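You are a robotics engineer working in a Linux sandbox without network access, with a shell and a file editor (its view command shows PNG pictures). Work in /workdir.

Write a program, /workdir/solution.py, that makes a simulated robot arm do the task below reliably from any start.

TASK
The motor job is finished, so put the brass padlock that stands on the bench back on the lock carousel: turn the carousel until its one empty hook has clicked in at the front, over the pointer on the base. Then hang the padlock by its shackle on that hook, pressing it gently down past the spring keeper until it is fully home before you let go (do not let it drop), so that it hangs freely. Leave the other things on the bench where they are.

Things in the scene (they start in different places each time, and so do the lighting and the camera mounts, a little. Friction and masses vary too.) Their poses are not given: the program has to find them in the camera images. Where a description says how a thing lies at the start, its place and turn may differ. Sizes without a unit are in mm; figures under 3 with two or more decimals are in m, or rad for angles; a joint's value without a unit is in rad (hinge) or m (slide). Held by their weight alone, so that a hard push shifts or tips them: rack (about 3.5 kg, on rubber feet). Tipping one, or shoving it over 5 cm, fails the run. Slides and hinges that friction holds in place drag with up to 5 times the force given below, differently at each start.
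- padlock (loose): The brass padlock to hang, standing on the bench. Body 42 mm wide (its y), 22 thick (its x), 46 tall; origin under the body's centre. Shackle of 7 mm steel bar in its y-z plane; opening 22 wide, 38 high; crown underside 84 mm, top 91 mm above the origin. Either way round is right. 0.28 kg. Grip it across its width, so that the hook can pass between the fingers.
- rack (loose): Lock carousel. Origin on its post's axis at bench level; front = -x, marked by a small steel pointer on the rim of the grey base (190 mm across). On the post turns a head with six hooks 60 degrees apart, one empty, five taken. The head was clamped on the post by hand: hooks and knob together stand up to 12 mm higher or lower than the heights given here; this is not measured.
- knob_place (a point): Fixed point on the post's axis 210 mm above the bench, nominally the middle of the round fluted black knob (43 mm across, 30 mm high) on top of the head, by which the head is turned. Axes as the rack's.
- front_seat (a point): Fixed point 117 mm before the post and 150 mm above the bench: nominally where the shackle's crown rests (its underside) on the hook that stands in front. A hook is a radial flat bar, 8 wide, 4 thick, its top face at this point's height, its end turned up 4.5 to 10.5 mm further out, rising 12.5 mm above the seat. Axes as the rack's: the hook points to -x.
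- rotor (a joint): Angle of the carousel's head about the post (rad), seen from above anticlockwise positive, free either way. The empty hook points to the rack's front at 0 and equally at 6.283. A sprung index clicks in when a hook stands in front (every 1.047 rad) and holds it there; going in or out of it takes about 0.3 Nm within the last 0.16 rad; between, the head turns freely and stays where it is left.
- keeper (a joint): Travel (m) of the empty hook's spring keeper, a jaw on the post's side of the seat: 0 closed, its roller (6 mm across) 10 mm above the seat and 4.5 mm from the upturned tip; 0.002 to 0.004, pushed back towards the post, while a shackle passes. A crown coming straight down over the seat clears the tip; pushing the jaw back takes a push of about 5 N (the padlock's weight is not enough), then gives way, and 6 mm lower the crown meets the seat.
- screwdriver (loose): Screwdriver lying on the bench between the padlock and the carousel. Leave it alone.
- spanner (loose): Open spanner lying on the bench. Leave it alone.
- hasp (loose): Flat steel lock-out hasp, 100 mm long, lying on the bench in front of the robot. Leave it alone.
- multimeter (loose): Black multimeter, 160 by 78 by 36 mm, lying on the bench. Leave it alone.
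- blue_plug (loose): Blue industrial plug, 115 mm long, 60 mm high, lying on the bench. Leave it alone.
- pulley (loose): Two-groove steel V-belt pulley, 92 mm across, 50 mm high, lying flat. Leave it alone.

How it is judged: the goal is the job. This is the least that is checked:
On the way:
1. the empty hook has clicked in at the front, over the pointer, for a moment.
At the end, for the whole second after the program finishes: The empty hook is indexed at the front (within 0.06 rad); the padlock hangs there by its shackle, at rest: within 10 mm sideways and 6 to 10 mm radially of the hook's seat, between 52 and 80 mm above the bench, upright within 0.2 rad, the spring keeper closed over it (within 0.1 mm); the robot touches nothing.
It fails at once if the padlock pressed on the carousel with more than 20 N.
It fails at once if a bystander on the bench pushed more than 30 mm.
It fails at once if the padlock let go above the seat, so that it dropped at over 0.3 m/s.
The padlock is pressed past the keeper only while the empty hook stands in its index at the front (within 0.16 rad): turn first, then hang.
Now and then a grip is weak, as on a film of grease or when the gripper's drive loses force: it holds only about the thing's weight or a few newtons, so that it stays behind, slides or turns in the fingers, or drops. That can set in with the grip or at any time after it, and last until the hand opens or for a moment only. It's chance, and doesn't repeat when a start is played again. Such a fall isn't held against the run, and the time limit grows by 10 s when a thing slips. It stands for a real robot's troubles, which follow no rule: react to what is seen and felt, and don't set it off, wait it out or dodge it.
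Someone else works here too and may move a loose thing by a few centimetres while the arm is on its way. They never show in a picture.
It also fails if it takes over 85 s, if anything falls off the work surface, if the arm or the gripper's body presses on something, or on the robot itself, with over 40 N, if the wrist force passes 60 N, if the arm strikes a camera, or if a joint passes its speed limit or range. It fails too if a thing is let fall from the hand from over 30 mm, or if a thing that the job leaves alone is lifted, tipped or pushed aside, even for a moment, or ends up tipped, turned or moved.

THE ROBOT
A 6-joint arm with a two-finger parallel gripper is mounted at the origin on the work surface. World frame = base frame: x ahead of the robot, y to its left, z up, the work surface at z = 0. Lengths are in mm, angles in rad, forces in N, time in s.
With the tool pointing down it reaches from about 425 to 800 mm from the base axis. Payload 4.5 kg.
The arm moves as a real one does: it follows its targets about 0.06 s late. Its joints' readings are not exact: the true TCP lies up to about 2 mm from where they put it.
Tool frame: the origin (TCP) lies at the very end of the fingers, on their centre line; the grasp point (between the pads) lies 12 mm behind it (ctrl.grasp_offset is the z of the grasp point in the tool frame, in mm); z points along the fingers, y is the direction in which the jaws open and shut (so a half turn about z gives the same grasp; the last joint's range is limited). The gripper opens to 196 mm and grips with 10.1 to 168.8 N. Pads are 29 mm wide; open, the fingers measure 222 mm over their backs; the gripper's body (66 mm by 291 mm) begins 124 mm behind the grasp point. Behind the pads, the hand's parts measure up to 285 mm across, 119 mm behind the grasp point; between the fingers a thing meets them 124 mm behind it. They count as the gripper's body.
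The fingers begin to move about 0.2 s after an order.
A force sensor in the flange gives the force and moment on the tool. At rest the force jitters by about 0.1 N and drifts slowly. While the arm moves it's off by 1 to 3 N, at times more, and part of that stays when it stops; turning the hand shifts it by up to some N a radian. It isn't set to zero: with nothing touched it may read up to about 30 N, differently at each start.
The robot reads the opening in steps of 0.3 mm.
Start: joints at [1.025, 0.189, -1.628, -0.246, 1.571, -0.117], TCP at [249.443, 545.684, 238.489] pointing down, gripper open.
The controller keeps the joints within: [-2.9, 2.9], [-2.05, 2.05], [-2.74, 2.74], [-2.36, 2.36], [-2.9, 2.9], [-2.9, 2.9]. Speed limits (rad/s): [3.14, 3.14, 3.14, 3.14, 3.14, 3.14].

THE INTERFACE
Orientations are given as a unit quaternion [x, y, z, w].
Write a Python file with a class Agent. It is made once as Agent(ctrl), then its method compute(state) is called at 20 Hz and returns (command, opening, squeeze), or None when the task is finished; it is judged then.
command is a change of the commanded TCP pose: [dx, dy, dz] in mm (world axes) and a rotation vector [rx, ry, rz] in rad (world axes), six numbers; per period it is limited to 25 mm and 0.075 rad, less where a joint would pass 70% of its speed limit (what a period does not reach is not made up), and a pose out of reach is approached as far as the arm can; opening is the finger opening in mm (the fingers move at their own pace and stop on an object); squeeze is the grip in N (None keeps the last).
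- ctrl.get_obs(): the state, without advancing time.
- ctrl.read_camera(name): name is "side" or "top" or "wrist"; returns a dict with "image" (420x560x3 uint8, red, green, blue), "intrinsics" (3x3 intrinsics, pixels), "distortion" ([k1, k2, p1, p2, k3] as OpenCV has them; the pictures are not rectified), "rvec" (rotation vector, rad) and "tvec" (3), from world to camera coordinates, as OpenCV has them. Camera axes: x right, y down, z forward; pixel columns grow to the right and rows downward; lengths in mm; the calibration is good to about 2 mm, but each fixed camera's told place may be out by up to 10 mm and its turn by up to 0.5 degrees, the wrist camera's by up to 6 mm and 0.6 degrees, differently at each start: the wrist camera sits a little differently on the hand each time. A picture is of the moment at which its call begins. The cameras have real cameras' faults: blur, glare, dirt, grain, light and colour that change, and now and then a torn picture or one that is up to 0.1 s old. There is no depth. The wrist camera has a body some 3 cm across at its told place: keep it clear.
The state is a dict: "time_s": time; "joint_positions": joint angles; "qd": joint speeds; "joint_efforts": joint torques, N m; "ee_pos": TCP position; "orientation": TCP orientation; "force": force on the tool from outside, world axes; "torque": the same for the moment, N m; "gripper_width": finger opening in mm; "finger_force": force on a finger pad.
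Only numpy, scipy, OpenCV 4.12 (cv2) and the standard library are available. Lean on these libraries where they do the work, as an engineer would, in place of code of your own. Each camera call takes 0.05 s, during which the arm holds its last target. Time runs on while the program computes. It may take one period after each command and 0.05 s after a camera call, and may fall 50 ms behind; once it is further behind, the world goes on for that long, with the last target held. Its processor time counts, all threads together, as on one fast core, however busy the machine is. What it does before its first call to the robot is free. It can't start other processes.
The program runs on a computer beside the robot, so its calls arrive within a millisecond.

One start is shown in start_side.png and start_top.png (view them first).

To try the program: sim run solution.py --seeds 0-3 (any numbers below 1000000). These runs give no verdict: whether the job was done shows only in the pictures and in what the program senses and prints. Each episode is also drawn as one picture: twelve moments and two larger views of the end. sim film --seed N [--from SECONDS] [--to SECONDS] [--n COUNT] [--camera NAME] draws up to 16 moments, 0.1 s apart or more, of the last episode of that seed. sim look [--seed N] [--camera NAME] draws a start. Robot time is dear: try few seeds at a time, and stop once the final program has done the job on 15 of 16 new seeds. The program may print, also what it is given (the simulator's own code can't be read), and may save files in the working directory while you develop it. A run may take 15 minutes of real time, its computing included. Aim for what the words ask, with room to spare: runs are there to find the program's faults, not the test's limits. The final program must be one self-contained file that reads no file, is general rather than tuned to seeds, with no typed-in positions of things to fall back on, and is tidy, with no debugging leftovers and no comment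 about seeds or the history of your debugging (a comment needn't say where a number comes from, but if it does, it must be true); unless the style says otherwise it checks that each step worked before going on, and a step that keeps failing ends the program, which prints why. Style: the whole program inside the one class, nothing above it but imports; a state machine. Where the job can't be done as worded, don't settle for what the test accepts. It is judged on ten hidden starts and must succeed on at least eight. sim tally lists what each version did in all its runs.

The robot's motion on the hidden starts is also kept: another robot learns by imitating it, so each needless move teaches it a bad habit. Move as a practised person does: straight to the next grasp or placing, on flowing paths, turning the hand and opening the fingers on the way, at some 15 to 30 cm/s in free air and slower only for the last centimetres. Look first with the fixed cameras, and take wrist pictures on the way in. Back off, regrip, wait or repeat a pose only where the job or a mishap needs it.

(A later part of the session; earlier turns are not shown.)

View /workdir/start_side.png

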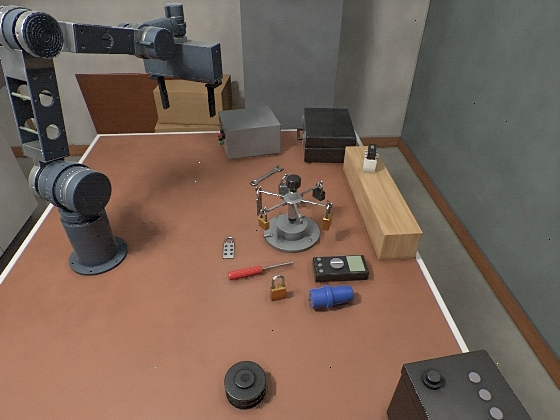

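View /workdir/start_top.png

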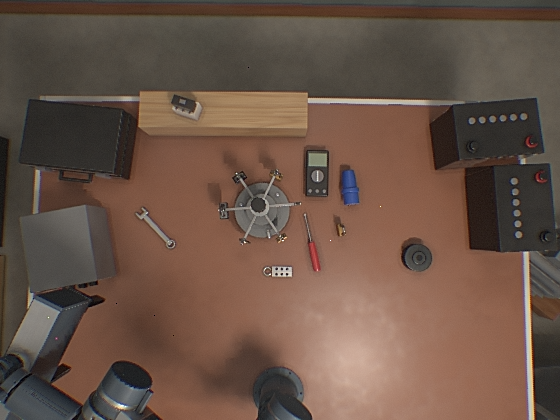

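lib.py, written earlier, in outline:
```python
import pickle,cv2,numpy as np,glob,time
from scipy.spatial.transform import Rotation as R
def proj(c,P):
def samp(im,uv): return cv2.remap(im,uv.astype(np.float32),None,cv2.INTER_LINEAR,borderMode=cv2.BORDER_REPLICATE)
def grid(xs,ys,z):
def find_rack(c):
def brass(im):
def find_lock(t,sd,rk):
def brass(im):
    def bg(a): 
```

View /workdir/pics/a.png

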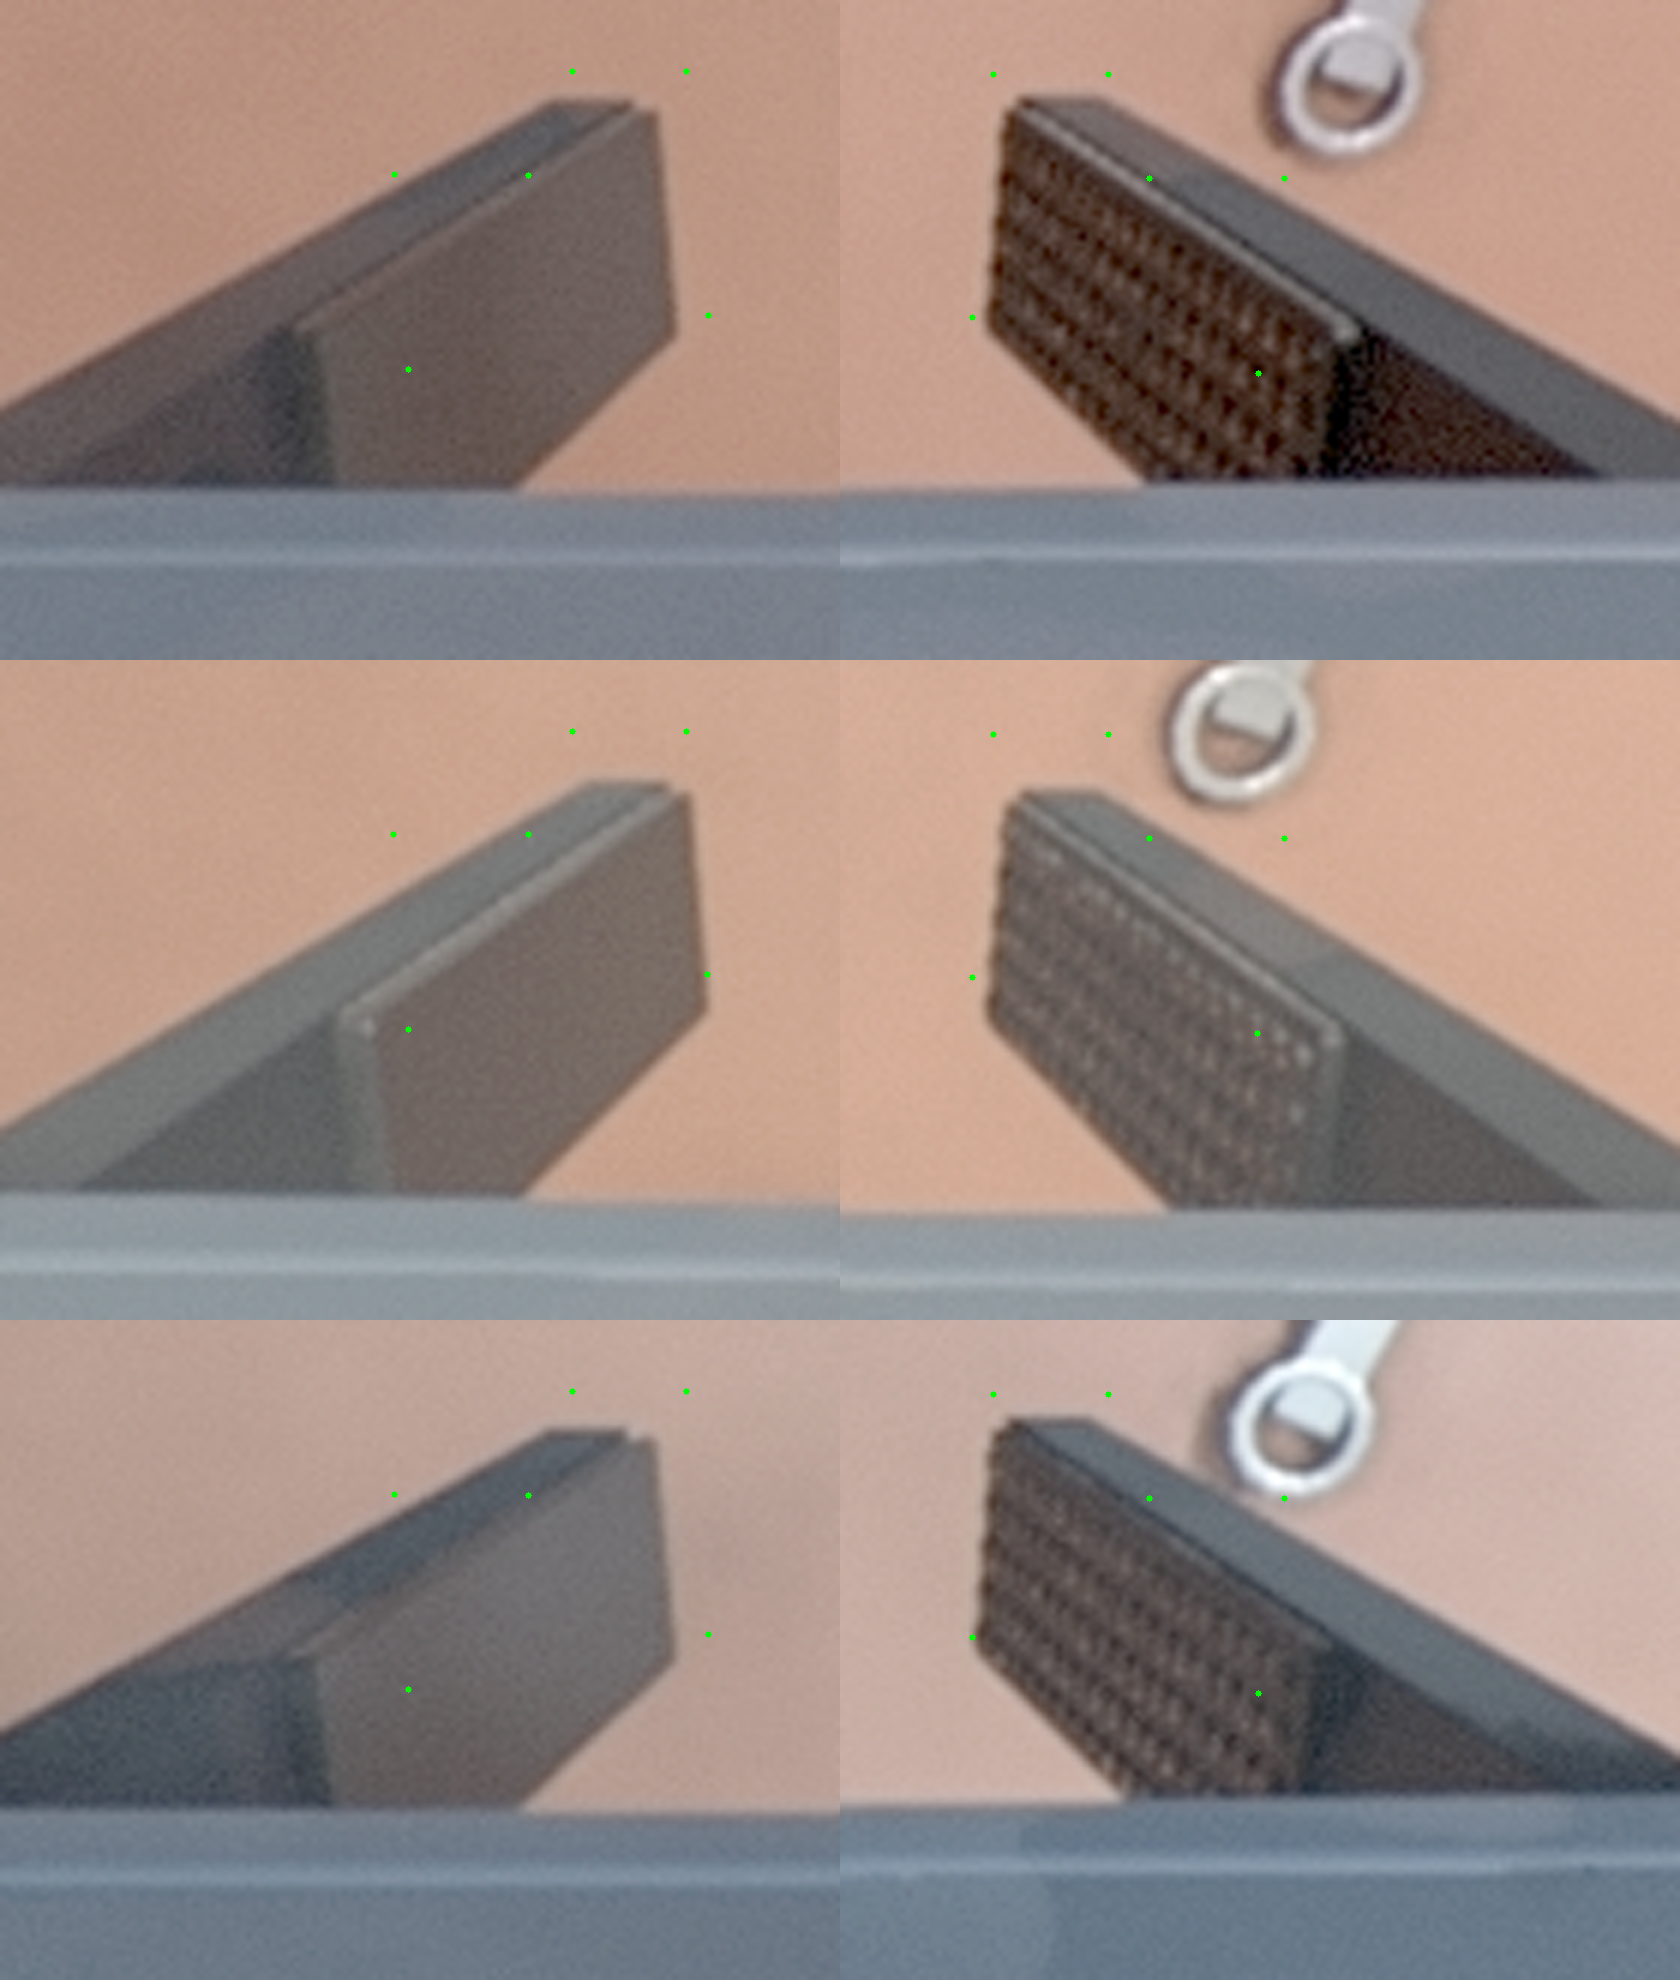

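```bash
cd /workdir; cat > vis.py <<'E'
import cv2
import numpy as np
from scipy.spatial.transform import Rotation
class Vis:
    @staticmethod
    def pose(position, rotvec=(0, 0, 0)):
        T = np.eye(4)
        T[:3, :3] = cv2.Rodrigues(np.array(rotvec, float))[0]
        T[:3, 3] = position
        return T
    @staticmethod
    def apply(T, points):
        return np.asarray(points, float) @ T[:3, :3].T + T[:3, 3]
    @staticmethod
    def sweep(centres, u, v, profile, creases=False):
        """Edges of an anticlockwise (u, v) profile carried along centres; its end points only give the faces."""
        centres = np.array(centres, float)
        u, v = np.broadcast_to(u, centres.shape), np.broadcast_to(v, centres.shape)
        rows = []
        for a, b, c in zip(profile, profile[1:], profile[2:]):
            faces = [(q[1] - p[1]) * u - (q[0] - p[0]) * v for p, q in ((a, b), (b, c))]
            rows.append(np.c_[centres + b[0] * u + b[1] * v, np.cross(u, v), faces[0], faces[1], np.full(len(u), creases)])
        return np.vstack(rows)
    def build(self):
        X, Y, Z = np.eye(3)
        def ring(p): return list(p) + list(p[:2])
        def rect(a, b): return ring([(a, -b), (a, b), (-a, b), (-a, -b)])
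        parts = []
        for a in np.arange(6) * np.pi / 3:
            out = np.array([np.cos(a), np.sin(a), 0]); side = np.cross(Z, out)
            parts.append(self.sweep(np.outer(np.arange(38, 104, 8), out) + 148 * Z, side, Z, rect(4, 2)))
            parts.append(self.sweep(np.outer([-1.5, 0, 1.5], side), out, Z, [(0, 146), (127.5, 146), (127.5, 160), (0, 160)]))
            parts.append(self.sweep(np.outer([123, 125], out) + 153 * Z, side, Z, rect(4, 7)))
        a = np.arange(24) * np.pi / 12
        out = np.c_[np.cos(a), np.sin(a), 0 * a]
        parts.append(self.sweep(0 * out, out, Z, [(0, 196), (20.5, 196), (20.5, 224), (0, 224)]))
        self.head_model = np.vstack(parts)
        a = np.arange(48) * np.pi / 24
        out = np.c_[np.cos(a), np.sin(a), 0 * a]
        self.base_model = self.sweep(0 * out, out, Z, [(0, 3), (95, 3), (95, 12), (0, 12)])
        bar = ring([(3.5 * np.cos(a), 3.5 * np.sin(a)) for a in np.arange(16) * np.pi / 8])
        a = np.linspace(0, np.pi, 9)
        out = np.c_[0 * a, np.cos(a), np.sin(a)]
        self.lock_model = np.vstack([
            self.sweep(np.outer(np.linspace(-17, 17, 9), Y) + 23 * Z, X, Z, rect(11, 23), True),
            self.sweep(np.outer(np.linspace(-7, 7, 5), X) + 23 * Z, Y, Z, rect(21, 23), True),
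            self.sweep(np.outer(np.linspace(6, 40, 5), Z), X, Y, rect(11, 21)),
            self.sweep(14.5 * out + 73 * Z, out, X, bar),
            self.sweep([(0, y, z) for y in (-14.5, 14.5) for z in (54, 63)], X, Y, bar)])
    def view(self, shot):
        return dict(image=shot['image'], K=shot['intrinsics'], dist=shot['distortion'], T=self.pose(shot['tvec'], shot['rvec']),
                    free=np.ones(shot['image'].shape[:2], np.uint8),
                    ycc=cv2.cvtColor(shot['image'].astype(np.float32), cv2.COLOR_RGB2YCrCb) * np.float32([1, 2.5, 2.5]))
    def project(self, view, points, T=np.eye(4)):
        q = self.apply(view['T'] @ T, points)
        q[:, 2] = np.maximum(q[:, 2], np.hypot(q[:, 0], q[:, 1]) / 1.2)
        return cv2.projectPoints(q, np.zeros(3), np.zeros(3), view['K'], view['dist'])[0][:, 0]
    @staticmethod
    def sample(image, uv, border=cv2.BORDER_REPLICATE):
        return cv2.remap(image, uv.astype(np.float32), None, cv2.INTER_LINEAR, borderMode=border)
    def outline(self, view, model, T):
        sight = np.linalg.inv(view['T'] @ T)[:3, 3] - model[:, :3]
        a, b = (np.sum(sight * model[:, k:k + 3], 1) > 0 for k in (6, 9))
        m = model[(a != b) | (a & (model[:, 12] > 0))]
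        uv = self.project(view, m[:, :3], T)
        along = self.project(view, m[:, :3] + m[:, 3:6], T) - uv
        along /= np.linalg.norm(along, axis=1, keepdims=True) + 1e-9
        return m[:, :3], uv, along
    def fit(self, view, model, T, sigma, reaches=(6, 3), noise=0.8):
        sigma = np.array(sigma, float)
        axes = np.flatnonzero(sigma)
        placed = lambda d: T @ self.pose(d[:3], d[3:])
        delta = np.zeros(6)
        for reach in reaches:
            P, uv, along = self.outline(view, model, placed(delta))
            seen = self.sample(view['free'], uv[None], cv2.BORDER_CONSTANT)[0] > 0
            if seen.sum() < 12:
                return T, 0.0, np.full(6, np.inf)
            P, uv, along = P[seen], uv[seen], along[seen]
            normal = along[:, ::-1] * [1, -1]
            J = np.stack([np.sum((self.project(view, P, placed(delta + 1e-3 * sigma * np.eye(6)[k])) - uv) * normal, 1) / 1e-3 for k in axes], 1)
            s = np.arange(-reach - 2, reach + 2.1, 0.5)
            line = uv[:, None] + s[:, None] * normal[:, None]
            profile = sum(self.sample(view['ycc'], line + k * along[:, None]) for k in (-2, -1, 0, 1, 2)) / 5
            edge = np.linalg.norm(profile[:, 3:] - profile[:, :-3], axis=2) / (profile[..., 0].mean(1, keepdims=True) + 40)
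            lo, mid, hi = edge[:, :-2], edge[:, 1:-1], edge[:, 2:]
            peak = (mid > lo) & (mid >= hi)
            at = s[2:-3] + 0.25 + 0.25 * (hi - lo) / np.maximum(2 * mid - lo - hi, 1e-6) * peak
            strength = peak * mid ** 2 / (mid ** 2 + 0.06 ** 2)
            start = delta[axes] / sigma[axes]
            step, rows = np.zeros(len(axes)), np.arange(len(P))
            for width in np.geomspace(reach * 0.7, max(0.8, reach / 5), 8):
                miss = at - (J @ step)[:, None]
                vote = strength * np.exp(-0.5 * (miss / width) ** 2)
                best = np.argmax(vote * np.sqrt(mid), 1)
                w = vote[rows, best] / noise ** 2
                H = J.T @ (w[:, None] * J) + np.eye(len(axes))
                step += np.linalg.solve(H, J.T @ (w * miss[rows, best]) - start - step)
            delta[axes] += step * sigma[axes]
        spread = np.zeros(6)
        spread[axes] = np.sqrt(np.diag(np.linalg.inv(H))) * sigma[axes]
        self.dbg = (P, uv + at[rows, best][:, None] * normal, normal, vote[rows, best])
        return placed(delta), vote[rows, best].mean(), spread
    def field(self, ycc):
        f = cv2.GaussianBlur(ycc, (0, 0), 0.7)
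        gx, gy = cv2.Sobel(f, -1, 1, 0, scale=0.25), cv2.Sobel(f, -1, 0, 1, scale=0.25)
        add = lambda a: cv2.transform(a, np.ones((1, 3), np.float32))
        xx, yy, xy = add(gx * gx), add(gy * gy), add(gx * gy)
        norm = xx + yy + (0.1 * (f[..., 0] + 40)) ** 2
        return cv2.GaussianBlur(cv2.merge([(xx - yy) / norm, 2 * xy / norm]), (0, 0), 0.8)
    def match(self, view, model, poses, radius, height):
        """Best shift over the bench, and its score, for each pose."""
        centre = self.apply(poses[0], (0, 0, 0)) * [1, 1, 0] + [0, 0, height]
        c = self.project(view, centre + np.array([[0, 0, 0], [1, 0, 0], [0, 1, 0]]))
        A = (c[1:] - c[0]).T
        scale = np.linalg.norm(A, 2)
        k = min(1, 0.7 / scale)
        key = 'field%.2f' % k
        size = view['image'].shape[1::-1]
        small = cv2.resize(view['ycc'], None, fx=k, fy=k, interpolation=cv2.INTER_AREA)
        F = self.field(small) * cv2.resize(view['free'], small.shape[1::-1])[..., None]
        r = int(radius * scale * k) + 1
        found = []
        for T in poses:
            _, uv, along = self.outline(view, model, T)
            uv = np.rint((uv + 0.5) * k - 0.5).astype(int)
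            lo, hi = uv.min(0), uv.max(0) + 1
            template = np.zeros((*(hi - lo)[::-1], 2), np.float32)
            np.add.at(template, tuple((uv - lo).T[::-1]), np.c_[along[:, 1] ** 2 - along[:, 0] ** 2, -2 * along[:, 0] * along[:, 1]] / len(uv))
            window = cv2.warpAffine(F, np.float32([[1, 0, r - lo[0]], [0, 1, r - lo[1]]]), tuple(hi - lo + 2 * r), flags=cv2.INTER_NEAREST)
            _, score, _, at = cv2.minMaxLoc(cv2.matchTemplate(window, template, cv2.TM_CCORR))
            shift = np.linalg.solve(A, (np.array(at) - r) / k)
            found.append((score, self.pose((*shift, 0)) @ T))
        return found
E
cat > t2.py <<'E'
from lib import *
from vis import Vis
cv2.setNumThreads(1)
V=Vis();V.build()
def yaw(T): return np.arctan2(T[1,0],T[0,0])
D=[pickle.load(open(f,'rb')) for f in sorted(glob.glob('data/cap*'))]
for d in D:
    v=V.view(d['top'][0]);s=V.view(d['side'][0]);t=time.time()
    f=V.match(v,V.head_model,[V.pose((580,0,0),(0,0,a)) for a in np.arange(12)*np.pi/36],400,150)
    sc,T=max(f,key=lambda a:a[0]); t1=time.time()
    T2,q,sp=V.fit(v,V.head_model,T,(10,10,0,0,0,.1),(3,2))
    print('%.2f %.2f'%(sc,min(a[0] for a in f)),T[:3,3],T2[:3,3],'%.3f %.2f'%(yaw(T2),q),np.array(find_rack(d['top'][0])[:3]),t1-t)
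    l=find_lock(d['top'][0],d['side'][0],T2[:3,3]);P=[V.pose((l[0],l[1],0),(0,0,a)) for a in np.arange(18)*np.pi/18]
    a=np.array([[x[0] for x in V.match(w,V.lock_model,P,15,40)] for w in (v,s)]);print('   ',a.argmax(1)*10,a.sum(0).argmax()*10,a.max(1),a.min(1))
for fn in sorted(glob.glob('data/fly*')):
    d=pickle.load(open(fn,'rb'));rk=d['rk'];lk=d['lk'];print(fn)
    for i,c in enumerate(d['pics']):
        if i<5: continue
        t=time.time();v=V.view(c);v['free'][222:]=0
        if i<16:
            sc,T=max(V.match(v,V.head_model,[V.pose((rk[0],rk[1],0),(0,0,rk[2]+a)) for a in (-.07,0,.07)],45,150),key=lambda a:a[0]);t1=time.time()
            T2,q,sp=V.fit(v,V.head_model,T,(10,10,10,0,0,.1))
        else:
            sc,T=max(V.match(v,V.lock_model,[V.pose((lk[0],lk[1],0),(0,0,a)) for a in np.arange(18)*np.pi/18],45,46),key=lambda a:a[0]);t1=time.time()
            T2,q,sp=V.fit(v,V.lock_model,T,(5,5,0,0,0,.15),(4,2))
        print(i,'%.2f'%np.abs(c['st']['qd']).max(),'%.2f'%sc,T[:2,3],T2[:3,3],'%.3f %.2f'%(yaw(T2),q),sp,'%.3f %.3f'%(t1-t,time.time()-t1))
E
python3 t2.py
```

```text
0.41 0.14 [562.586 149.634   0.   ] [563.158 149.863   0.   ] 0.787 0.86 [562.    150.      0.785] 0.1341080665588379
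    [20 20] 20 [0.303 0.424] [0.082 0.117]
0.49 0.16 [607.035 169.268   0.   ] [607.34  169.338   0.   ] 0.963 0.88 [607.    168.      0.942] 0.12546372413635254
    [60 60] 60 [0.358 0.425] [0.055 0.108]
0.41 0.15 [493.277 246.692   0.   ] [491.929 248.01    0.   ] 0.578 0.85 [493.    246.      0.576] 0.12332296371459961
    [30 30] 30 [0.312 0.474] [0.069 0.094]
0.41 0.13 [568.035 145.964   0.   ] [568.516 145.226   0.   ] 0.798 0.83 [568.    144.      0.785] 0.12589454650878906
    [70 60] 60 [0.309 0.403] [0.01  0.134]
0.54 0.15 [606.287  21.327   0.   ] [606.881  20.717   0.   ] 0.535 0.90 [607.     21.      0.524] 0.1253814697265625
    [0 0] 0 [0.368 0.397] [0.111 0.076]
0.26 0.14 [575.79  157.063   0.   ] [574.867 154.258   0.   ] 0.221 0.83 [574.    153.      0.209] 0.12487030029296875
    [100  90] 100 [0.285 0.472] [-0.043  0.102]
0.39 0.13 [654.962 100.988   0.   ] [654.287  99.877   0.   ] 0.499 0.86 [655.     99.      0.524] 0.12304353713989258
    [120 120] 120 [0.324 0.464] [0.039 0.122]
0.40 0.15 [581.41  152.119   0.   ] [580.899 152.977   0.   ] 0.375 0.87 [580.    153.      0.367] 0.11701107025146484
    [150 150] 150 [0.36  0.489] [0.089 0.105]
data/fly_493_246.pkl
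5 0.49 0.09 [481.899 244.364] [483.49  241.151  -4.735] 0.574 0.36 [0.514 1.182 1.935 0.    0.    0.007] 0.021 0.003
6 0.46 0.21 [483.415 244.753] [484.499 238.703  -5.553] 0.588 0.30 [0.228 0.612 1.335 0.    0.    0.002] 0.018 0.003
7 0.27 0.27 [483.924 245.29 ] [483.334 243.163  -5.962] 0.588 0.39 [0.182 0.334 0.928 0.    0.    0.002] 0.018 0.003
8 0.00 0.26 [482.111 246.773] [482.375 244.942  -5.086] 0.594 0.53 [0.164 0.226 0.854 0.    0.    0.001] 0.017 0.003
9 0.00 0.20 [481.567 248.848] [481.648 246.989  -4.593] 0.594 0.50 [0.153 0.146 0.75  0.    0.    0.002] 0.017 0.003
10 0.00 0.19 [482.998 247.501] [483.307 248.008  -4.099] 0.595 0.53 [0.142 0.144 0.641 0.    0.    0.001] 0.016 0.003
11 0.00 0.04 [493.004 241.084] [493.063 242.334  -1.599] 0.586 0.41 [0.255 0.344 0.666 0.    0.    0.004] 0.013 0.002
12 0.18 0.04 [488.711 249.276] [487.651 247.128   0.123] 0.563 0.34 [0.281 0.344 0.703 0.    0.    0.004] 0.014 0.002
13 0.41 0.04 [498.717 255.562] [496.698 257.465   3.531] 0.592 0.23 [0.294 0.669 1.069 0.    0.    0.006] 0.014 0.002
14 0.59 0.06 [482.888 246.793] [483.15  248.822  -4.756] 0.575 0.27 [0.29  0.262 0.842 0.    0.    0.003] 0.015 0.002
15 0.68 0.10 [484.122 243.988] [483.922 245.71   -1.711] 0.580 0.32 [0.312 0.395 0.671 0.    0.    0.003] 0.014 0.003
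16 0.65 0.11 [ 487.293 -252.259] [ 488.589 -253.903    0.   ] 0.368 0.26 [0.326 0.546 0.    0.    0.    0.022] 0.032 0.002
17 0.53 0.40 [ 493.548 -279.668] [ 493.635 -280.356    0.   ] 0.571 0.34 [0.176 0.374 0.    0.    0.    0.015] 0.031 0.002
18 0.41 0.37 [ 493.617 -280.866] [ 493.609 -281.371    0.   ] 0.514 0.36 [0.184 0.375 0.    0.    0.    0.015] 0.030 0.002
19 0.40 0.35 [ 492.199 -279.185] [ 493.309 -279.621    0.   ] 0.572 0.44 [0.164 0.294 0.    0.    0.    0.016] 0.030 0.002
20 0.31 0.32 [ 492.24  -278.982] [ 491.872 -278.245    0.   ] 0.591 0.37 [0.185 0.384 0.    0.    0.    0.018] 0.030 0.002
21 0.12 0.31 [ 492.25  -278.877] [ 492.02  -278.531    0.   ] 0.607 0.50 [0.17  0.237 0.    0.    0.    0.015] 0.030 0.002
22 0.00 0.32 [ 492.247 -278.866] [ 491.154 -277.324    0.   ] 0.558 0.46 [0.175 0.247 0.    0.    0.    0.015] 0.031 0.002
23 0.00 0.32 [ 492.197 -278.867] [ 491.811 -278.962    0.   ] 0.600 0.53 [0.139 0.184 0.    0.    0.    0.013] 0.029 0.002
data/fly_607_168.pkl
5 0.42 0.02 [581.747 188.893] [581.747 188.893   0.   ] 1.012 0.00 [inf inf inf inf inf inf] 0.015 0.000
6 0.48 0.04 [610.104 167.122] [607.202 165.802  -0.545] 0.981 0.55 [2.343 4.325 8.086 0.    0.    0.011] 0.016 0.002
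7 0.47 0.18 [605.446 162.298] [609.943 158.155  -8.108] 0.963 0.44 [0.439 0.843 1.396 0.    0.    0.003] 0.017 0.003
8 0.38 0.37 [607.134 164.517] [608.241 162.353  -4.938] 0.964 0.44 [0.222 0.362 0.817 0.    0.    0.001] 0.018 0.003
9 0.24 0.39 [608.06  165.234] [608.048 163.559  -3.753] 0.965 0.52 [0.197 0.227 0.776 0.    0.    0.001] 0.018 0.003
10 0.07 0.35 [609.253 165.703] [607.751 163.306  -8.293] 0.969 0.59 [0.175 0.165 0.748 0.    0.    0.001] 0.018 0.003
11 0.00 0.34 [609.242 165.694] [607.607 163.409  -8.683] 0.970 0.60 [0.171 0.158 0.733 0.    0.    0.001] 0.018 0.003
12 0.00 0.32 [609.857 168.002] [608.365 166.203  -8.668] 0.969 0.67 [0.117 0.109 0.663 0.    0.    0.001] 0.018 0.003
13 0.00 0.22 [608.433 164.959] [609.608 166.039  -4.86 ] 0.967 0.54 [0.164 0.161 0.718 0.    0.    0.002] 0.017 0.003
14 0.00 0.07 [611.289 164.731] [610.786 165.73   -2.82 ] 0.962 0.56 [0.202 0.252 0.542 0.    0.    0.003] 0.013 0.002
15 0.17 0.08 [611.29  164.728] [610.575 165.826  -2.569] 0.969 0.54 [0.203 0.19  0.464 0.    0.    0.002] 0.014 0.002
16 0.35 0.00 [ 49584.366 -86667.023] [ 49584.366 -86667.023      0.   ] 0.000 0.00 [inf inf inf inf inf inf] 0.028 0.000
17 0.45 0.05 [ 641.52  -201.134] [ 645.531 -198.93     0.   ] 0.607 0.41 [0.621 1.291 0.    0.    0.    0.057] 0.029 0.002
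18 0.45 0.16 [ 640.492 -256.874] [ 639.1   -257.557    0.   ] 1.020 0.38 [0.331 0.383 0.    0.    0.    0.027] 0.031 0.002
19 0.48 0.41 [ 640.553 -259.828] [ 639.443 -259.205    0.   ] 0.959 0.37 [0.193 0.256 0.    0.    0.    0.016] 0.036 0.002
20 0.55 0.40 [ 640.557 -258.104] [ 641.028 -260.217    0.   ] 1.052 0.42 [0.172 0.252 0.    0.    0.    0.016] 0.032 0.004
21 0.52 0.37 [ 639.121 -259.486] [ 638.698 -259.302    0.   ] 1.065 0.39 [0.187 0.287 0.    0.    0.    0.018] 0.043 0.003
22 0.37 0.40 [ 639.13  -257.905] [ 636.32  -258.092    0.   ] 1.077 0.40 [0.185 0.265 0.    0.    0.    0.016] 0.042 0.003
23 0.00 0.46 [ 637.686 -257.864] [ 637.214 -257.858    0.   ] 1.100 0.53 [0.161 0.276 0.    0.    0.    0.013] 0.044 0.003
24 0.00 0.47 [ 637.649 -257.864] [ 637.098 -258.011    0.   ] 1.095 0.42 [0.166 0.245 0.    0.    0.    0.012] 0.036 0.002
```

```bash
cd /workdir; cat >> lib.py <<'E'
def yaw(T): return np.arctan2(T[1,0],T[0,0])
def overlay(V,v,model,T,c,h,k,meas=True):
    x0,y0=int(c[0]-h),int(c[1]-h)
    im=cv2.warpAffine(v['image'][:,:,::-1].copy(),np.float32([[k,0,-x0*k],[0,k,-y0*k]]),(int(2*h*k),int(2*h*k)),flags=cv2.INTER_CUBIC)
    _,uv,_=V.outline(v,model,T)
    for u in uv: cv2.circle(im,tuple(np.rint((u-[x0,y0])*k).astype(int)),2,(0,255,0),-1)
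    if meas:
      for u,w in zip(V.dbg[1],V.dbg[3]):
        if w>.03: cv2.circle(im,tuple(np.rint((u-[x0,y0])*k).astype(int)),1,(255,0,0),-1)
    return im
def tile(ims,n):
    ims=list(ims)
    while len(ims)%n: ims.append(ims[0]*0)
    return np.vstack([np.hstack(ims[i:i+n]) for i in range(0,len(ims),n)])
E
cat > t3.py <<'E'
from lib import *
from vis import Vis
V=Vis();V.build();o=[];o2=[]
for fn,i,j in (('data/fly_493_246.pkl',9,23),('data/fly_607_168.pkl',12,24)):
    d=pickle.load(open(fn,'rb'));rk=d['rk'];lk=d['lk']
    v=V.view(d['pics'][i]);v['free'][222:]=0
    sc,T=max(V.match(v,V.head_model,[V.pose((rk[0],rk[1],0),(0,0,rk[2]+a)) for a in (-.07,0,.07)],45,150),key=lambda a:a[0])
    T2,q,sp=V.fit(v,V.head_model,T,(10,10,10,0,0,.1))
    o.append(overlay(V,v,np.vstack([V.head_model,V.base_model-np.r_[0,0,T2[2,3],np.zeros(10)]]),T2,(280,160),150,3))
    for jj in (j-1,j):
      v=V.view(d['pics'][jj])
      sc,T=max(V.match(v,V.lock_model,[V.pose((lk[0],lk[1],0),(0,0,a)) for a in np.arange(18)*np.pi/18],45,46),key=lambda a:a[0]);t1=time.time()
      T2,q,sp=V.fit(v,V.lock_model,T,(5,5,0,0,0,.15),(4,2))
      o2.append(overlay(V,v,V.lock_model,T2,V.project(v,[[0,0,46]],T2)[0],37.5,6))
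cv2.imwrite('pics/a.png',np.vstack([np.hstack(o),np.hstack(o2)]))
E
python3 t3.py
```

View /workdir/pics/a.png

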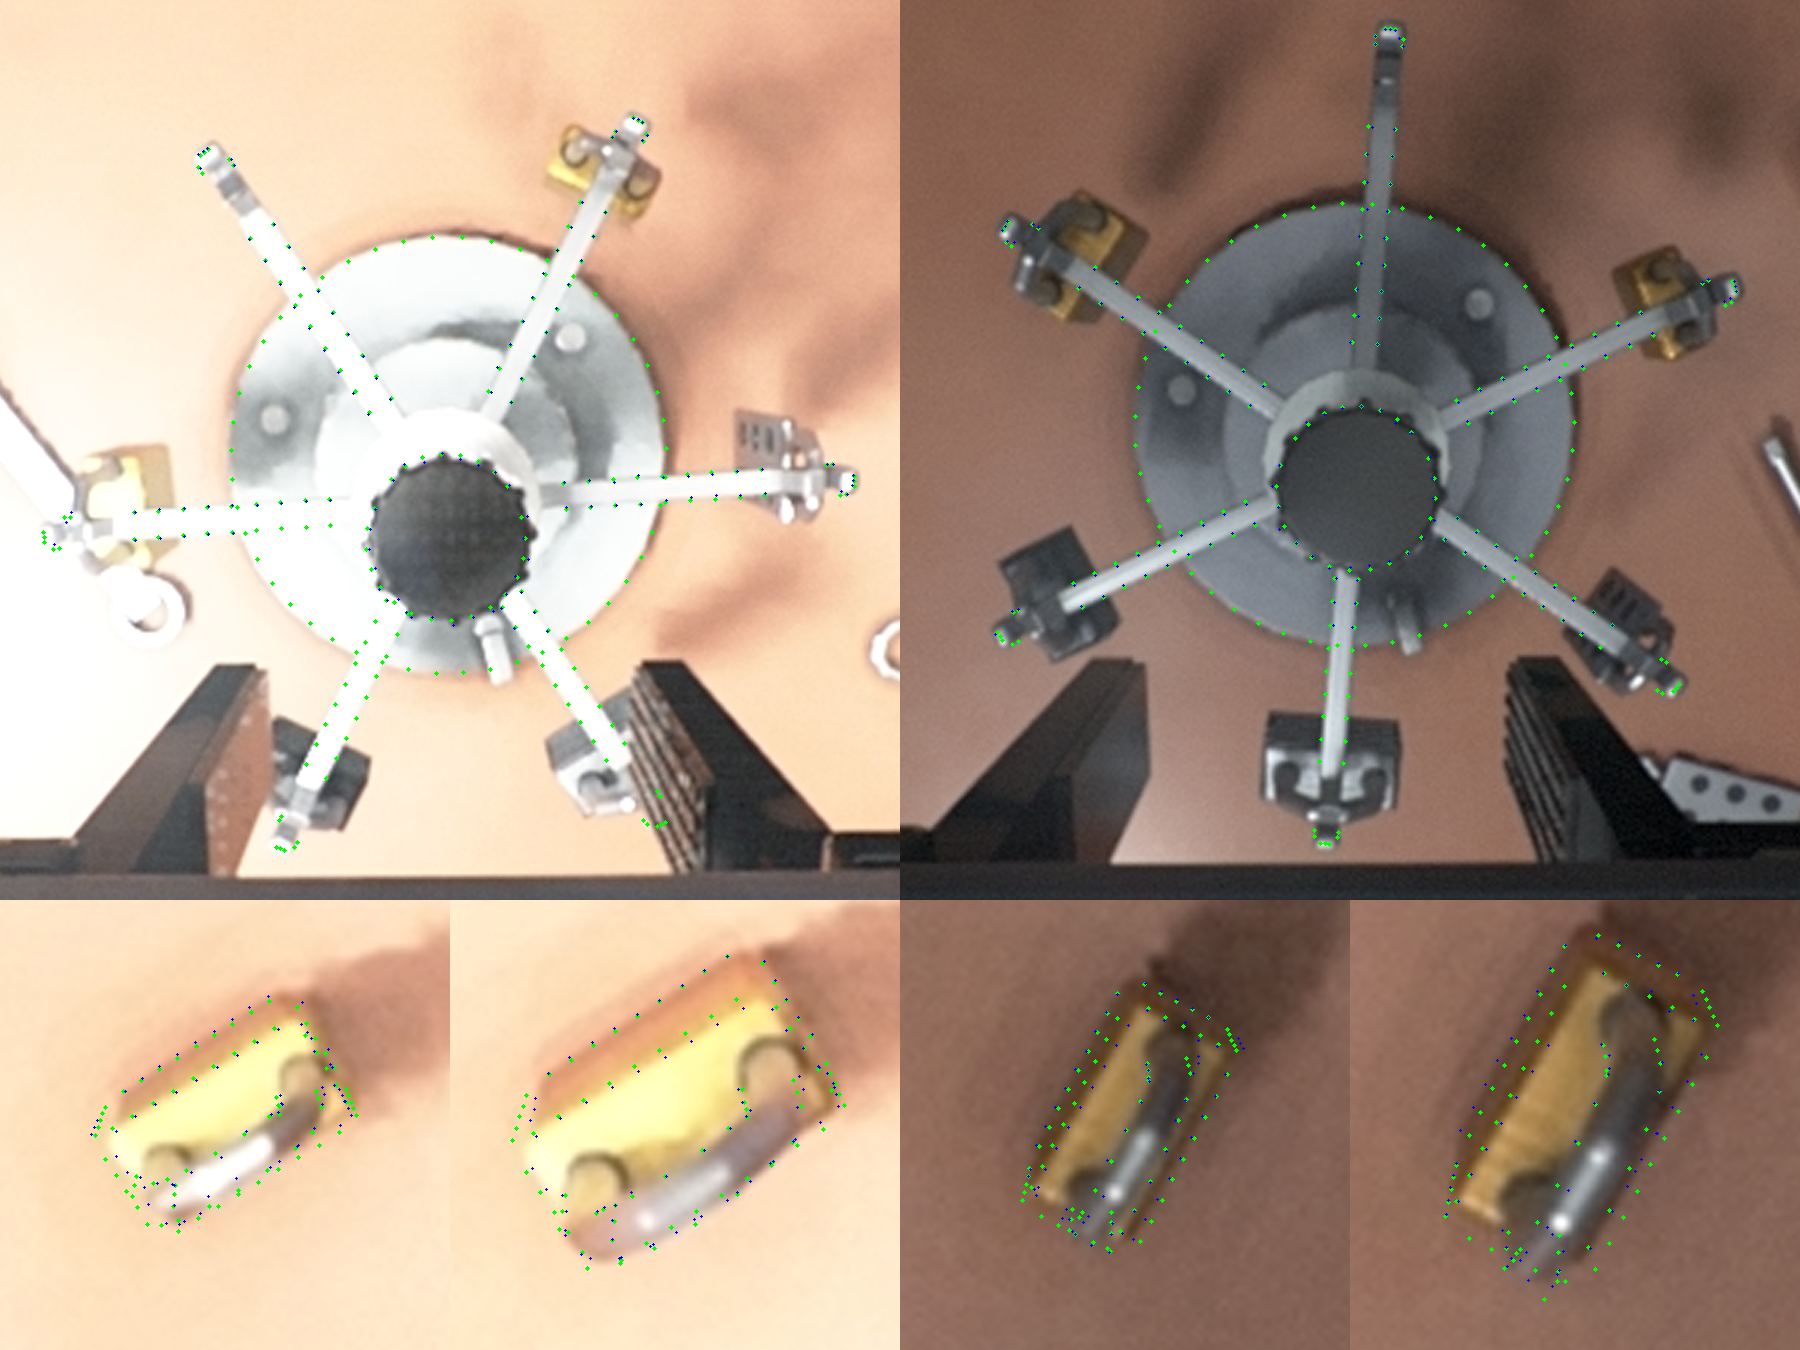

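```bash
cd /workdir; cat > t4.py <<'E'
from lib import *
from vis import Vis
from scipy.optimize import least_squares
V=Vis();V.build()
def hand(w,p):
    xf,th,xp,zt,zp,xb,yp,sl=p;rows=[]
    def line(a,b,n):
        a,b=np.array(a,float),np.array(b,float);t=(b-a)/np.linalg.norm(b-a)
        for q in np.linspace(a,b,n): rows.append(np.r_[q,t])
    for s in(-1,1):
        line((xf,s*(w+th-sl*4),zt-4),(xf,s*(w+th-sl*50),zt-50),10)
        line((xf,s*(w+5),zt),(xf,s*(w+th-2),zt),4)
        line((10,s*(w+yp),zp),(-10,s*(w+yp),zp),8)
        line((-xp,s*(w+yp),zp-3),(-xp,s*(w+yp),zp-16),6)
    line((xb,-w*.33,-135.5),(xb,w*.33,-135.5),10)
    return np.array(rows)
class V2(Vis):
    def outline(s,view,m,T):
        uv=s.project(view,m[:,:3],T);al=s.project(view,m[:,:3]+m[:,3:6],T)-uv
        return m[:,:3],uv,al/np.linalg.norm(al,axis=1,keepdims=True)
V=V2()
p=np.array([13.5,13,14,0,0,29,0.5,0]);D=[pickle.load(open(f,'rb')) for f in sorted(glob.glob('data/cap*'))]
if __name__=='__main__':
 for it in range(3):
  obs=[];o=[]
  for d in D:
    st=d['st'];v=V.view(d['wrist'][0]);tool=V.pose(st['ee_pos'],R.from_quat(st['orientation']).as_rotvec())
    eye=np.linalg.inv(v['T']@tool)[:3,3];w=st['gripper_width']/2
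    m=hand(w,p);m[:,:3]-=eye;T0=tool@V.pose(eye)
    T,q,sp=V.fit(v,m,T0,(3,3,3,.006,.006,.006),(16,6,3))
    obs.append((v,T0,eye,w,V.dbg));dl=np.linalg.inv(T0)@T
    if it==2: print(q,dl[:3,3],cv2.Rodrigues(dl[:3,:3])[0].ravel()*57.3,sp); o.append(overlay(V,v,m,T,(280,260),250,2)[400:620])
  p0=np.array([14.5,13,14,0,0,31,0,0]);ps=np.array([1,1,1,1,1,5,1,.1])
  def res(x):
    r=[(x[:8]-p0)/ps]
    for k,(v,T0,eye,w,(P,tg,n,wt)) in enumerate(obs):
        dl=x[8+6*k:14+6*k];r.append(dl/[3,3,3,.005,.005,.005])
        r.append(np.sum((V.project(v,hand(w,x[:8])[:,:3]-eye,T0@V.pose(dl[:3],dl[3:]))-tg)*n,1)*np.sqrt(wt)/.4)
    return np.concatenate(r)
  s=least_squares(res,np.r_[p,np.zeros(48)],x_scale='jac');p=s.x[:8];print(p,np.sqrt(np.mean(s.fun**2))*.4)
 cv2.imwrite('pics/a.png',tile(o,2))
E
python3 t4.py
```

View /workdir/pics/a.png

```text
[13.512 12.534 14.146 -0.362 -0.106 28.109  1.135 -0.027] 0.20962367070692878
[13.506 12.398 14.141 -0.275 -0.139 28.082  1.151 -0.032] 0.2200484892462536
0.9557007788683183 [ 0.17  -0.604 -2.857] [ 0.113 -0.278 -0.123] [0.27  1.392 0.247 0.004 0.001 0.002]
0.9587869101290433 [-2.806 -4.046 -1.221] [ 0.243 -0.199 -0.21 ] [0.28  1.388 0.248 0.004 0.001 0.002]
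0.9516941315447569 [-3.731  0.58  -2.133] [ 0.203 -0.173 -0.377] [0.283 1.383 0.243 0.004 0.001 0.002]
0.9469813916363143 [-5.316  0.103  0.483] [-0.199  0.01   0.198] [0.29  1.384 0.248 0.004 0.001 0.002]
0.9621922570563534 [-0.744  0.826 -4.686] [ 0.067 -0.221 -0.241] [0.271 1.387 0.24  0.004 0.001 0.002]
0.9409704596323721 [ 1.962 -0.515  4.541] [ 0.152 -0.46  -0.385] [0.269 1.404 0.269 0.005 0.001 0.002]
0.9431369544947665 [ 0.083 -1.677 -1.382] [ 0.122 -0.467 -0.315] [0.273 1.396 0.252 0.004 0.001 0.002]
0.8672788981415559 [-1.088  0.627 -0.264] [-0.087  1.122  0.155] [0.283 1.414 0.267 0.005 0.001 0.002]
[13.502 12.386 14.139 -0.261 -0.149 28.076  1.15  -0.032] 0.22128731556861214
```

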